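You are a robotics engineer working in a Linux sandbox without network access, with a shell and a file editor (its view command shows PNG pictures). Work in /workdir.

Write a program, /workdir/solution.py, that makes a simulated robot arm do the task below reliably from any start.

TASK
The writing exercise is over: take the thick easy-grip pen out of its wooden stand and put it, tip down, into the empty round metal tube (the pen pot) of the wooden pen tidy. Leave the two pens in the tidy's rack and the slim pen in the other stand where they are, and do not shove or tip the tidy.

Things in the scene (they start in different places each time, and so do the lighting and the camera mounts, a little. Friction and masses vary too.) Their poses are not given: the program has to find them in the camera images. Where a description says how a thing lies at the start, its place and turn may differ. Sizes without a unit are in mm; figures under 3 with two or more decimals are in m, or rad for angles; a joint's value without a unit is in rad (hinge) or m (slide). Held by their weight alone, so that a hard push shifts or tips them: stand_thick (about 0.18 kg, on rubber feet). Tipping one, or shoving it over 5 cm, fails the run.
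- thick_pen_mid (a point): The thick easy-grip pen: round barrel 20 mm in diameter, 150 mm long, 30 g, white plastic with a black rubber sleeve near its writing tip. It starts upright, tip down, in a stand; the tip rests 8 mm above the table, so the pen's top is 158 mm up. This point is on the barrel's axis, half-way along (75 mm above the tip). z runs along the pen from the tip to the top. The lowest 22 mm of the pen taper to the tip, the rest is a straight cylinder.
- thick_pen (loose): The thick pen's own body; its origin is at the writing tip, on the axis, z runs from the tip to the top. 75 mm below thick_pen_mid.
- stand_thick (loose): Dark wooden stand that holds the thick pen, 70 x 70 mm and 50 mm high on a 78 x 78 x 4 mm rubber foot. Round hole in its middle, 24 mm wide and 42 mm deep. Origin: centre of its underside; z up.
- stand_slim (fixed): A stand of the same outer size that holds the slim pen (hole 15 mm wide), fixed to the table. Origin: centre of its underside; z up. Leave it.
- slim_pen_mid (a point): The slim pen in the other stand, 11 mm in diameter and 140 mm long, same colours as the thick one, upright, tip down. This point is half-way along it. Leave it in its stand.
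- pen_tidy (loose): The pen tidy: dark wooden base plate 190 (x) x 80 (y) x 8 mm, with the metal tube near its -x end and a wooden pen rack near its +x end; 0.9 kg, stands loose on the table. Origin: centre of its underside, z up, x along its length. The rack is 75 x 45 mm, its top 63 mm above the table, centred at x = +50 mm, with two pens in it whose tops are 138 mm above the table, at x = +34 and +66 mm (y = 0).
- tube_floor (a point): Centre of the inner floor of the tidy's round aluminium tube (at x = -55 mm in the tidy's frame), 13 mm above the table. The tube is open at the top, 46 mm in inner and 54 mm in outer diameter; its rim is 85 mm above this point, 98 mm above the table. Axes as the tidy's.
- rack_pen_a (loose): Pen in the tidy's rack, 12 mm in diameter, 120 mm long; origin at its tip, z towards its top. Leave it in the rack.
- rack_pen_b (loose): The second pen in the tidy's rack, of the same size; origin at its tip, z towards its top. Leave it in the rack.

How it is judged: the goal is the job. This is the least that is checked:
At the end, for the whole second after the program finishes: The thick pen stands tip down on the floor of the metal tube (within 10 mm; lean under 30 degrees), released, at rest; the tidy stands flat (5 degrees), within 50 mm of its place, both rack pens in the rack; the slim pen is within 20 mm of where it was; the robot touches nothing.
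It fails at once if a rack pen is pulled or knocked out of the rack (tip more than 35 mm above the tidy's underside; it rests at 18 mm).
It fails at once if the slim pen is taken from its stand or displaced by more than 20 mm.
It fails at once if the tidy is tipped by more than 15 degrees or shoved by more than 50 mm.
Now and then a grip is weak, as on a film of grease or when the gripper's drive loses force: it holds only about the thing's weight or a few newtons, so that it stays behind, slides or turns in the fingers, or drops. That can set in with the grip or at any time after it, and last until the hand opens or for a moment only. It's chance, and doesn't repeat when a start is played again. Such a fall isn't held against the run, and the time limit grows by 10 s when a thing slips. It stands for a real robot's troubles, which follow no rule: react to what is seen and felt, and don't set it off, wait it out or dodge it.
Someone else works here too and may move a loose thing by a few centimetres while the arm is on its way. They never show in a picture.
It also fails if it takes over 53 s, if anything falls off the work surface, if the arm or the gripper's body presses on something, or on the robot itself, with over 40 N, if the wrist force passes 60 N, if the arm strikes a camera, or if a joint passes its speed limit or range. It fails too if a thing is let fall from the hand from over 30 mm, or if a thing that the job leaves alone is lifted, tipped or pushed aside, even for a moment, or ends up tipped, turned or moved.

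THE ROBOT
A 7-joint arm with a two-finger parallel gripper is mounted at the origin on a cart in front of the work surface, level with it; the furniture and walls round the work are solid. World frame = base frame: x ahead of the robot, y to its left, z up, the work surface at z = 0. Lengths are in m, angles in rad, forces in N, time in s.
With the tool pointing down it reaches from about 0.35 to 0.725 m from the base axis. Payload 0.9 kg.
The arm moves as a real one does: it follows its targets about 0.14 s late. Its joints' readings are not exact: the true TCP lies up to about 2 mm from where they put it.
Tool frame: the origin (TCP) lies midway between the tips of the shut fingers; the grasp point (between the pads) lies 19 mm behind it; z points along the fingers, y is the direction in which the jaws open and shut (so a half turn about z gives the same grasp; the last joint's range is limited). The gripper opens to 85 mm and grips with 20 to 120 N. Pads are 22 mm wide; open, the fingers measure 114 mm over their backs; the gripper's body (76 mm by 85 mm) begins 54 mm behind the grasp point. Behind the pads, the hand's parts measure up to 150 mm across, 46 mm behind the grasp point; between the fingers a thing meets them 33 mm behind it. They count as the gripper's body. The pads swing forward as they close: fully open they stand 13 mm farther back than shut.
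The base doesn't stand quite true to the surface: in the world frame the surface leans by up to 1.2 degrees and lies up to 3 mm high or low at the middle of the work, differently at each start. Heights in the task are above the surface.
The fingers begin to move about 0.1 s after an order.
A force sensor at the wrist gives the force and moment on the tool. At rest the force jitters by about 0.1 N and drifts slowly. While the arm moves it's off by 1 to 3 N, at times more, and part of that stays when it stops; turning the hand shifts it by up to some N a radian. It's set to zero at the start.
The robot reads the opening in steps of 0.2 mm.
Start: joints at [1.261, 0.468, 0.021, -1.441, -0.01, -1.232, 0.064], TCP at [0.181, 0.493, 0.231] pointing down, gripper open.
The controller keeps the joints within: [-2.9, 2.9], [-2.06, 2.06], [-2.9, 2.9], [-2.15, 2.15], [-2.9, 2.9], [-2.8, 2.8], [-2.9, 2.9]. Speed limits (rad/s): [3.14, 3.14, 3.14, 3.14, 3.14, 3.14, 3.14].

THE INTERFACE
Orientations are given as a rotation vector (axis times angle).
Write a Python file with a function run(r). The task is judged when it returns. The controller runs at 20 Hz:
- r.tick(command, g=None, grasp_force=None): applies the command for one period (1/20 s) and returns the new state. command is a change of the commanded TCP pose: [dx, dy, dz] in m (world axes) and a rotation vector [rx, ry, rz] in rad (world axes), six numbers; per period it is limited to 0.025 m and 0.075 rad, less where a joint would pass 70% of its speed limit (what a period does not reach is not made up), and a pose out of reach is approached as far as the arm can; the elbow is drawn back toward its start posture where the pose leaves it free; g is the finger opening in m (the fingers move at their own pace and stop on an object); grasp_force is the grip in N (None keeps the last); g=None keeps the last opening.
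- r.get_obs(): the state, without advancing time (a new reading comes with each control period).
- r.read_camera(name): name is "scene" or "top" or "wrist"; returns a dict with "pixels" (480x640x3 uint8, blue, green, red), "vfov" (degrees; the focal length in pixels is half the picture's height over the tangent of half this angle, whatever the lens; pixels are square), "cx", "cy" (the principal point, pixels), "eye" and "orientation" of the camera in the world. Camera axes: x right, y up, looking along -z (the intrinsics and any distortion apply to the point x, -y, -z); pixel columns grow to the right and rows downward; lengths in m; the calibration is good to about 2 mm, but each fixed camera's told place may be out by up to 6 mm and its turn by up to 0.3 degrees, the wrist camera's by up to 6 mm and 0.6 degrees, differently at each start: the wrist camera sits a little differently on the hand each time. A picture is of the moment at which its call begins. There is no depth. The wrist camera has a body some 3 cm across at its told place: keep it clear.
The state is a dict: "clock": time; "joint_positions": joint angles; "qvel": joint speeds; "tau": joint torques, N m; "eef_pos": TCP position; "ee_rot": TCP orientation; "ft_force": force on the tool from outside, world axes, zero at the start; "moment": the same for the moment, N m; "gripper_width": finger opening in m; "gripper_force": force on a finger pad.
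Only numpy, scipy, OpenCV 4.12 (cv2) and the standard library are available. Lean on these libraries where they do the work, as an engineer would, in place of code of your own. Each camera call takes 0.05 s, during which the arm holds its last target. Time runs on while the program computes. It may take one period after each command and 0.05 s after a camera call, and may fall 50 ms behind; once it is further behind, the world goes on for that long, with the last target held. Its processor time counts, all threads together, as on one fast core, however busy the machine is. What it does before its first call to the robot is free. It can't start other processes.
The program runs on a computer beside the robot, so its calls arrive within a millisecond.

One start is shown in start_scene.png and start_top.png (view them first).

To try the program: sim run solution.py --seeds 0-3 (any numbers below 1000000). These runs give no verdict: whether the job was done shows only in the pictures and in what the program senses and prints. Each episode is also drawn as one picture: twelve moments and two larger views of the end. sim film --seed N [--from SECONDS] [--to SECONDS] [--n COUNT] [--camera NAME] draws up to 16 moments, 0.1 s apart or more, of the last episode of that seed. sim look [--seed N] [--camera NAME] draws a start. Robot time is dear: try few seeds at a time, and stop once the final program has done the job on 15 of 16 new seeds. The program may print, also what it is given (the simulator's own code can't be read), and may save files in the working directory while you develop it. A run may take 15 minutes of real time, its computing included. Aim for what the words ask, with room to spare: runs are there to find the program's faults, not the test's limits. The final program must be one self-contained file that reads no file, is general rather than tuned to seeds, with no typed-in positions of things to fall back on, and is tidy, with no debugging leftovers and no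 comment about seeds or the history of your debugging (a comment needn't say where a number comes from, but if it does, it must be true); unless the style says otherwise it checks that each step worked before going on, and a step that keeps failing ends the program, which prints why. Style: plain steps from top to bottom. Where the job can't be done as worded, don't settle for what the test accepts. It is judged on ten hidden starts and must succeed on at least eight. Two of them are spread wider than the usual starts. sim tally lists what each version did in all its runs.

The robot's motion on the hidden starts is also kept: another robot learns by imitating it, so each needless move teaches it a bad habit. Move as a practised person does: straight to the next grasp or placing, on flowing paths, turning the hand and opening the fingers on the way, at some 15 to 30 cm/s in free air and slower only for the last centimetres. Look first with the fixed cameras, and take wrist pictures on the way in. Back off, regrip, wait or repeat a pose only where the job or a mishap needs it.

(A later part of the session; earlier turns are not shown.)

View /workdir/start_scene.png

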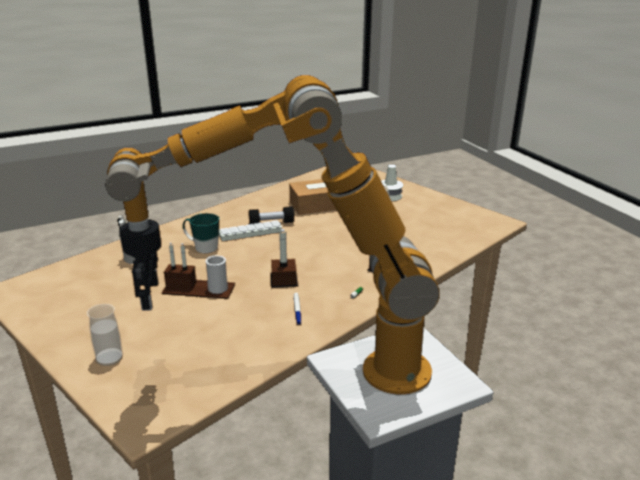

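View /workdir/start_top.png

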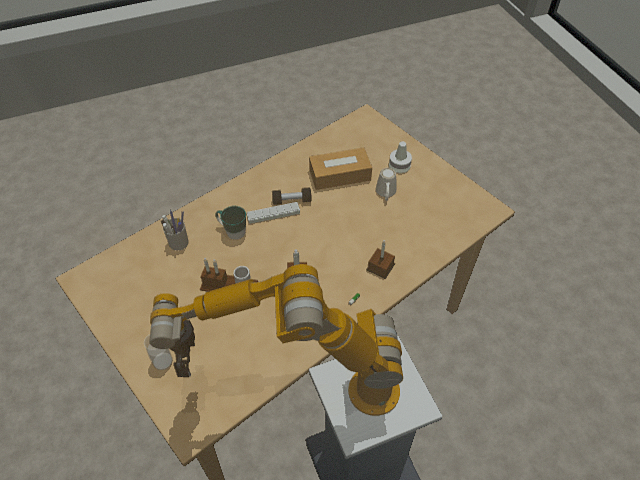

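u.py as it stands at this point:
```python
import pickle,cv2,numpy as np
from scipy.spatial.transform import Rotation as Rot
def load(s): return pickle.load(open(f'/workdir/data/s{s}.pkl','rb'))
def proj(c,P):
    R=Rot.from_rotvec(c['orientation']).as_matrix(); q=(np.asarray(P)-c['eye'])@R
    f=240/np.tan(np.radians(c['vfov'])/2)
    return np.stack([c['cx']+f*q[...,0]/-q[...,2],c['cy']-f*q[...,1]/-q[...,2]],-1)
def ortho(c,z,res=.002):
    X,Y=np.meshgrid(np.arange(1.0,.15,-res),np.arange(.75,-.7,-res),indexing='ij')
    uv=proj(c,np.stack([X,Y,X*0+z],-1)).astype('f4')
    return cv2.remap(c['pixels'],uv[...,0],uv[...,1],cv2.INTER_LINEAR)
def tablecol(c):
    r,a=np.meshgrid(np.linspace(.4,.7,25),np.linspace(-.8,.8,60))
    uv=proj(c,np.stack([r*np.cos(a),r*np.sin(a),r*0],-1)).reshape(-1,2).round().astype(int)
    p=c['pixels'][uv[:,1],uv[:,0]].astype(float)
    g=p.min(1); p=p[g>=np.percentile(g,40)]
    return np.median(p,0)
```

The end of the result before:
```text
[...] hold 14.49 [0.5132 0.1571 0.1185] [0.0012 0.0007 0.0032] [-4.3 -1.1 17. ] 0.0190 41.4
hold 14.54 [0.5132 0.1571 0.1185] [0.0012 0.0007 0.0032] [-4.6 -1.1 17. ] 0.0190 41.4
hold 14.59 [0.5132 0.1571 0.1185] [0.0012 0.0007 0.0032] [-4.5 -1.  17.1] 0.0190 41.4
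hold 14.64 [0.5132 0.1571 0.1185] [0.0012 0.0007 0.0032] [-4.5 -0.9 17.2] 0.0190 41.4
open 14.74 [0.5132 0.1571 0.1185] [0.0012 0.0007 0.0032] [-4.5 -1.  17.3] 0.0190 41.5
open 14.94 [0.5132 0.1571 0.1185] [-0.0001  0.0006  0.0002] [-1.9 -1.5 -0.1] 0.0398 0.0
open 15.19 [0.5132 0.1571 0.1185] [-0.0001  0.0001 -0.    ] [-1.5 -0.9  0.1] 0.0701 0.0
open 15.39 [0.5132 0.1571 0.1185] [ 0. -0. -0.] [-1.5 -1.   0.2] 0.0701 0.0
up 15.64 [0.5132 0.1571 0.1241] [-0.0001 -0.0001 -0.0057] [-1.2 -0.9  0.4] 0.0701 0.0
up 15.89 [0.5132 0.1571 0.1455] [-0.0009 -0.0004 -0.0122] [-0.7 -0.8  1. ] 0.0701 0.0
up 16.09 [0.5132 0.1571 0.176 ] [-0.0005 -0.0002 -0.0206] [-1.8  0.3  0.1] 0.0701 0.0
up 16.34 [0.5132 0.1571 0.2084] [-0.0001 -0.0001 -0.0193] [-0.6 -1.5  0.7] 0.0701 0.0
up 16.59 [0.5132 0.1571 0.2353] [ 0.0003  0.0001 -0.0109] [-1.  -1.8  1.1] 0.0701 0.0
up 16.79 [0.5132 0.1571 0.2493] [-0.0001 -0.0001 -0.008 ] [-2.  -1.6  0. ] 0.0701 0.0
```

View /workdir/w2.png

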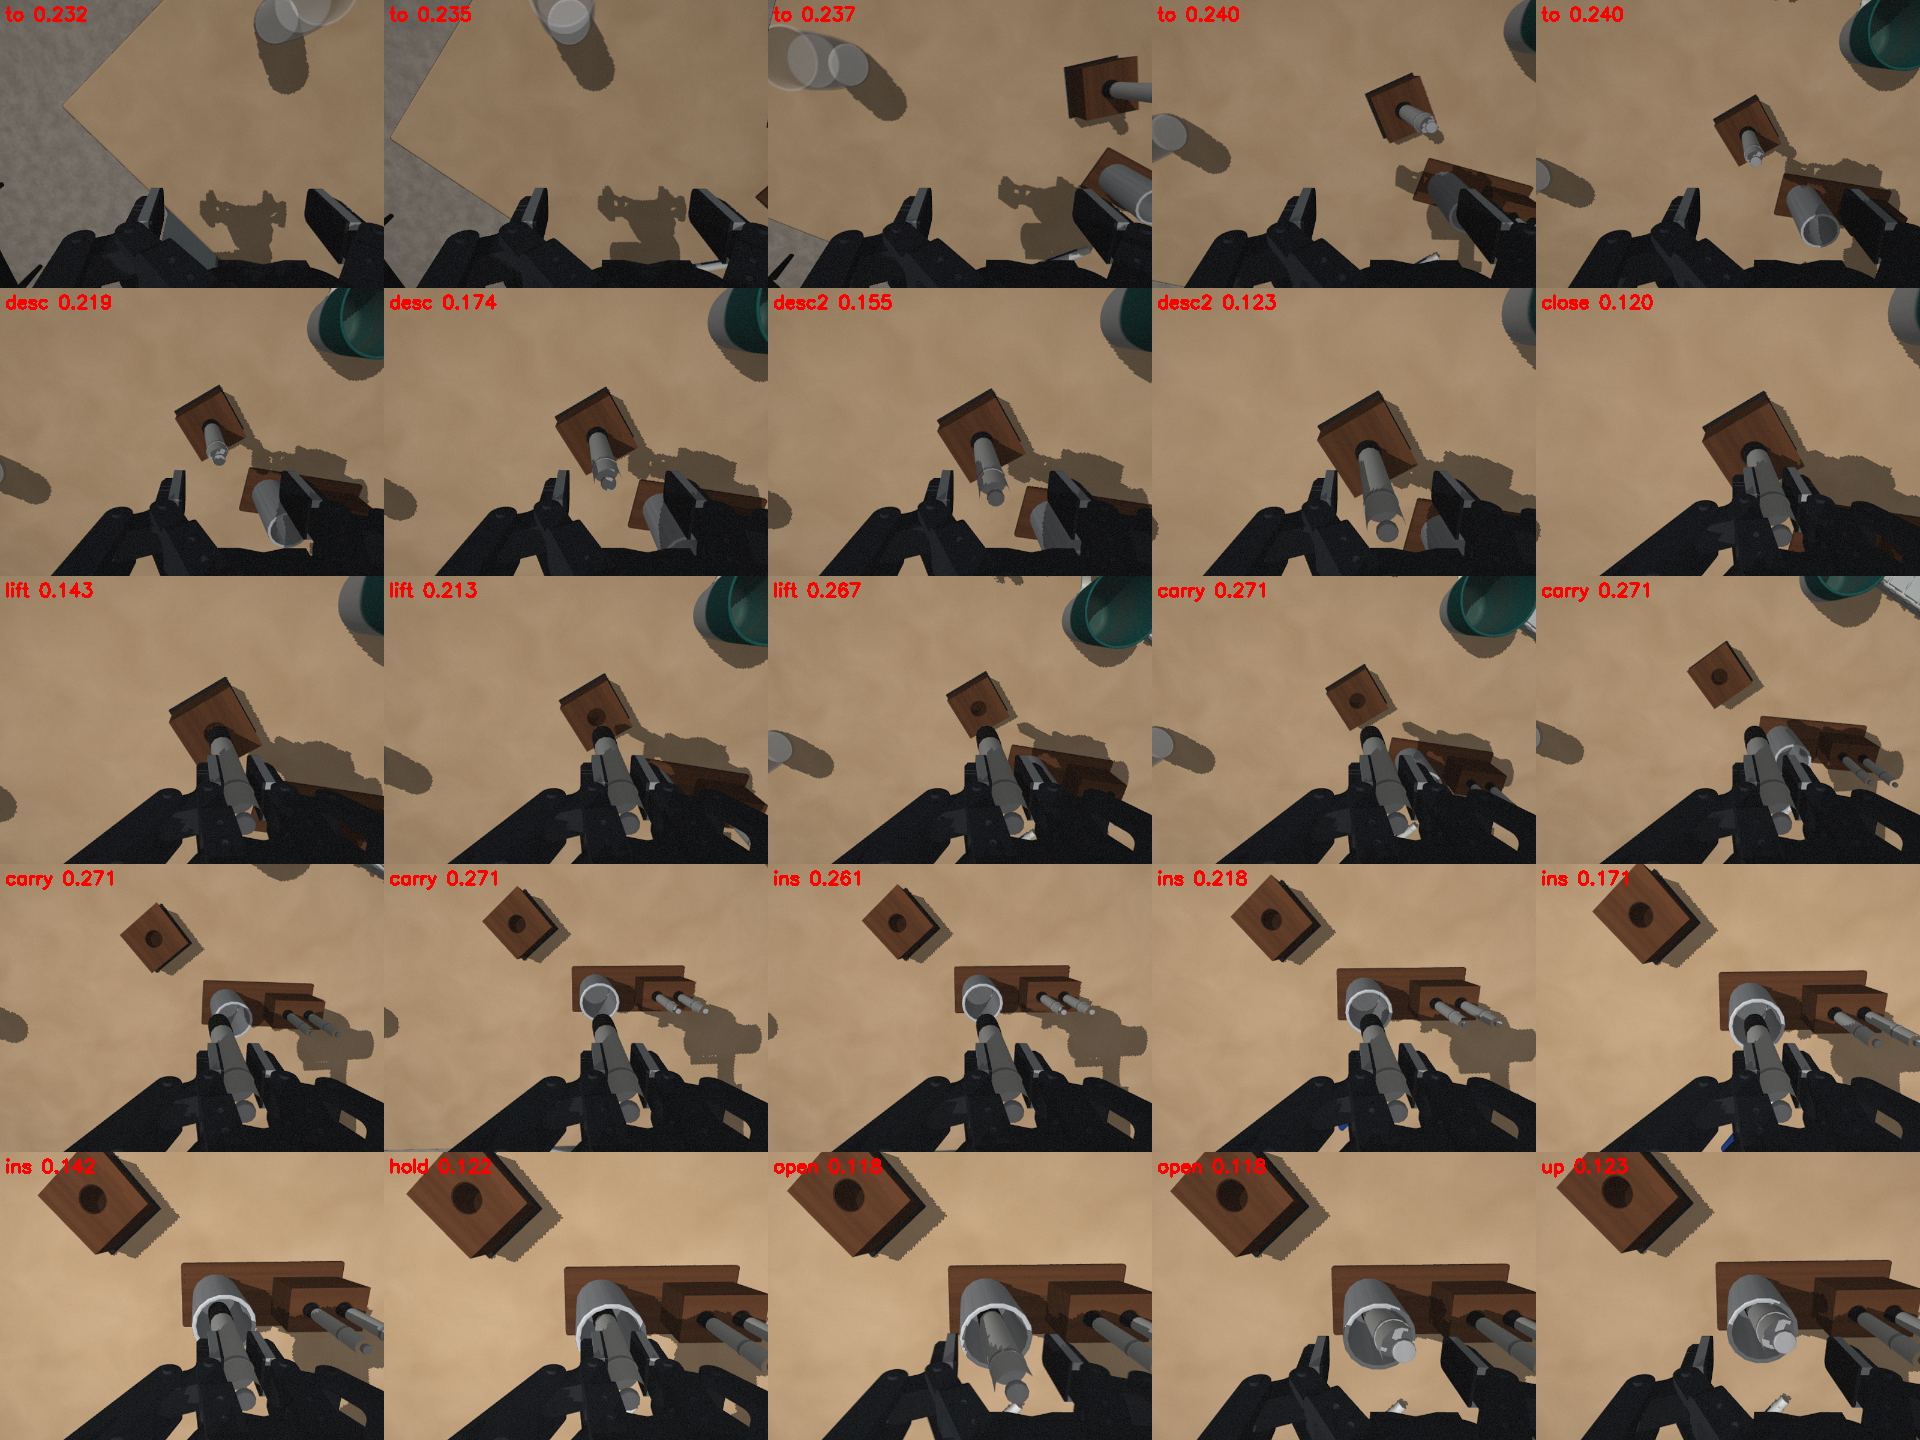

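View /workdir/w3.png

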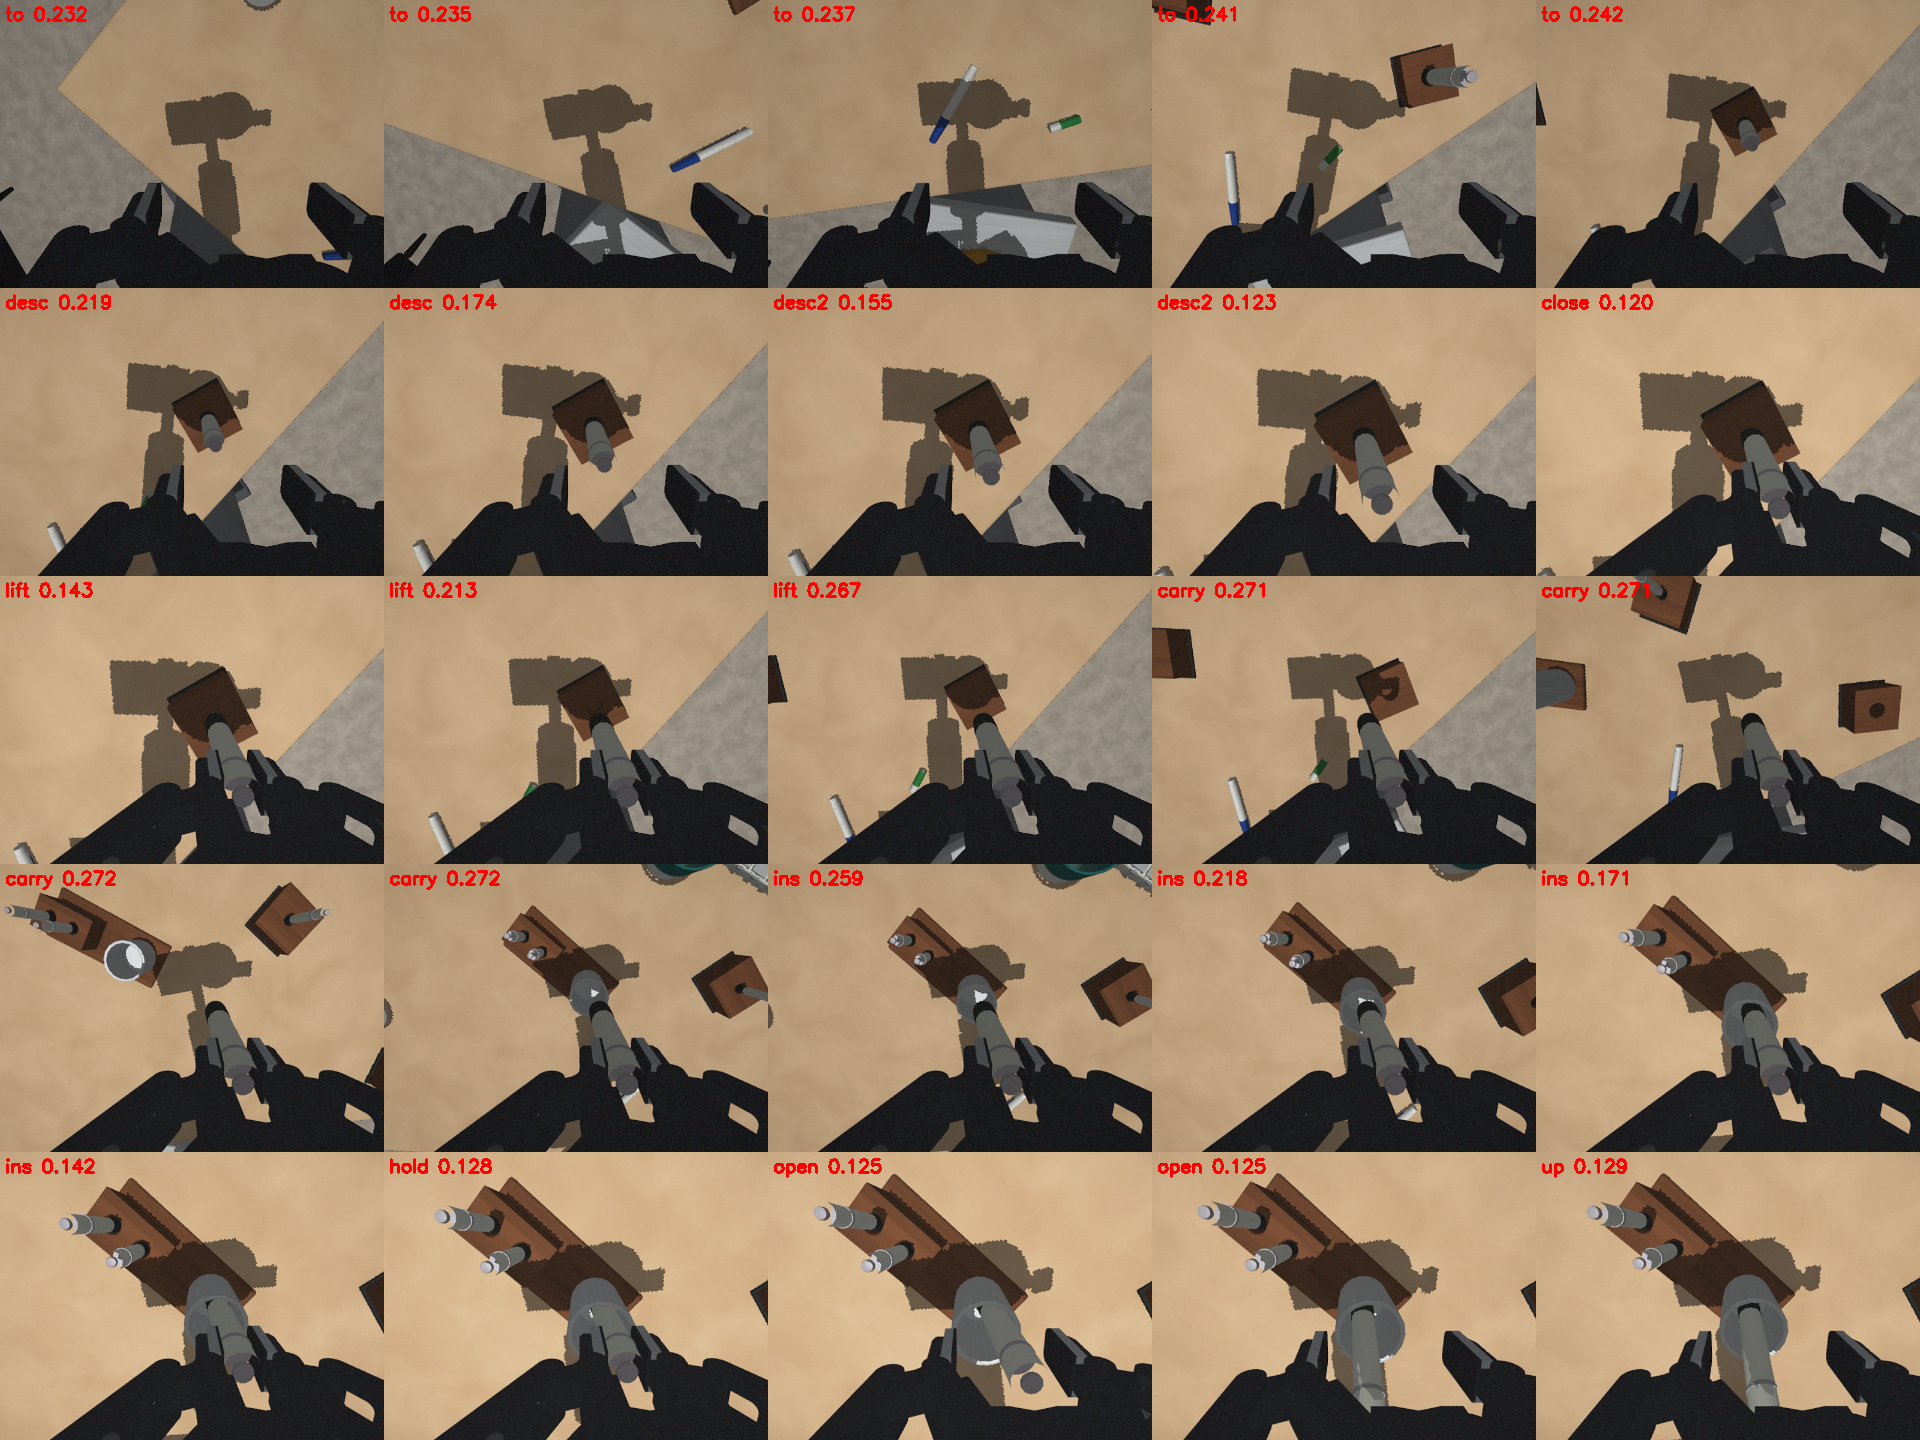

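```bash
cd /workdir; python3 - <<'E'
from u import *
from scipy.optimize import least_squares
np.set_printoptions(precision=4,suppress=True,linewidth=150)
T=[];Q=[];P=[];RR=[]
for s in (2,3):
    L,S,*_=pickle.load(open(f'data/p{s}.pkl','rb'))
    W=[x for x in S if x[1]=='wrist']
    for i in (3 if s==2 else 4,8,9,13,-4,-1):
        im=W[i][2]['pixels']; im=im[160:460,240:480] if i>4 or i<0 else im[0:300,400:640]
        T.append(cv2.resize((255*(im/255)**.7).astype('u1'),None,fx=2,fy=2))
    for _,_,o in L: Q.append(o['joint_positions']);P.append(o['eef_pos']);RR.append(o['ee_rot'])
cv2.imwrite('m.png',np.vstack([np.hstack(T[4*k:4*k+4]) for k in range(3)]))
Q=np.array(Q);P=np.array(P);RR=Rot.from_rotvec(RR)
import itertools
best=[]
for sg in itertools.product((1,-1),repeat=6):
    sg=(1,)+sg
    R=Rot.identity(len(Q));Rs=[]
    for k,ax in enumerate('zyzyzyz'):
        R=R*Rot.from_euler(ax,sg[k]*Q[:,k]);Rs.append(R)
    D=R.inv()*RR;m=D.mean();best.append(((m.inv()*D).magnitude().max(),sg,m.as_rotvec(),Rs))
best.sort(key=lambda b:b[0]);print([b[:3] for b in best[:2]])
Rs=best[0][3];z=[0,0,1.]
A=np.stack([np.tile(z,(len(Q),1)),Rs[1].apply(z),Rs[3].apply(z),Rs[5].apply(z)],-1).reshape(-1,4)
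x=np.linalg.lstsq(A,P.ravel())[0];print(x,np.abs(A@x-P.ravel()).max());print(Q.min(0),Q.max(0))
E
```

View /workdir/m.png

View /workdir/pics/film_24_3.png

```text
[(np.float64(1.1426671912445505e-15), (1, 1, 1, -1, 1, -1, 1), array([ 0.    , -0.    ,  3.1411])), (np.float64(0.8523180582581126), (1, -1, 1, 1, -1, 1, 1), array([-0.0933, -0.0951, -3.1273]))]
[0.1743 0.47   0.3252 0.253 ] 0.051298908333877846
[-0.432   0.0988 -0.6095 -1.9562 -0.4875 -2.1849 -0.5464] [ 1.2614  0.9515  0.395  -0.3838  0.3194 -0.8962  0.1863]
```

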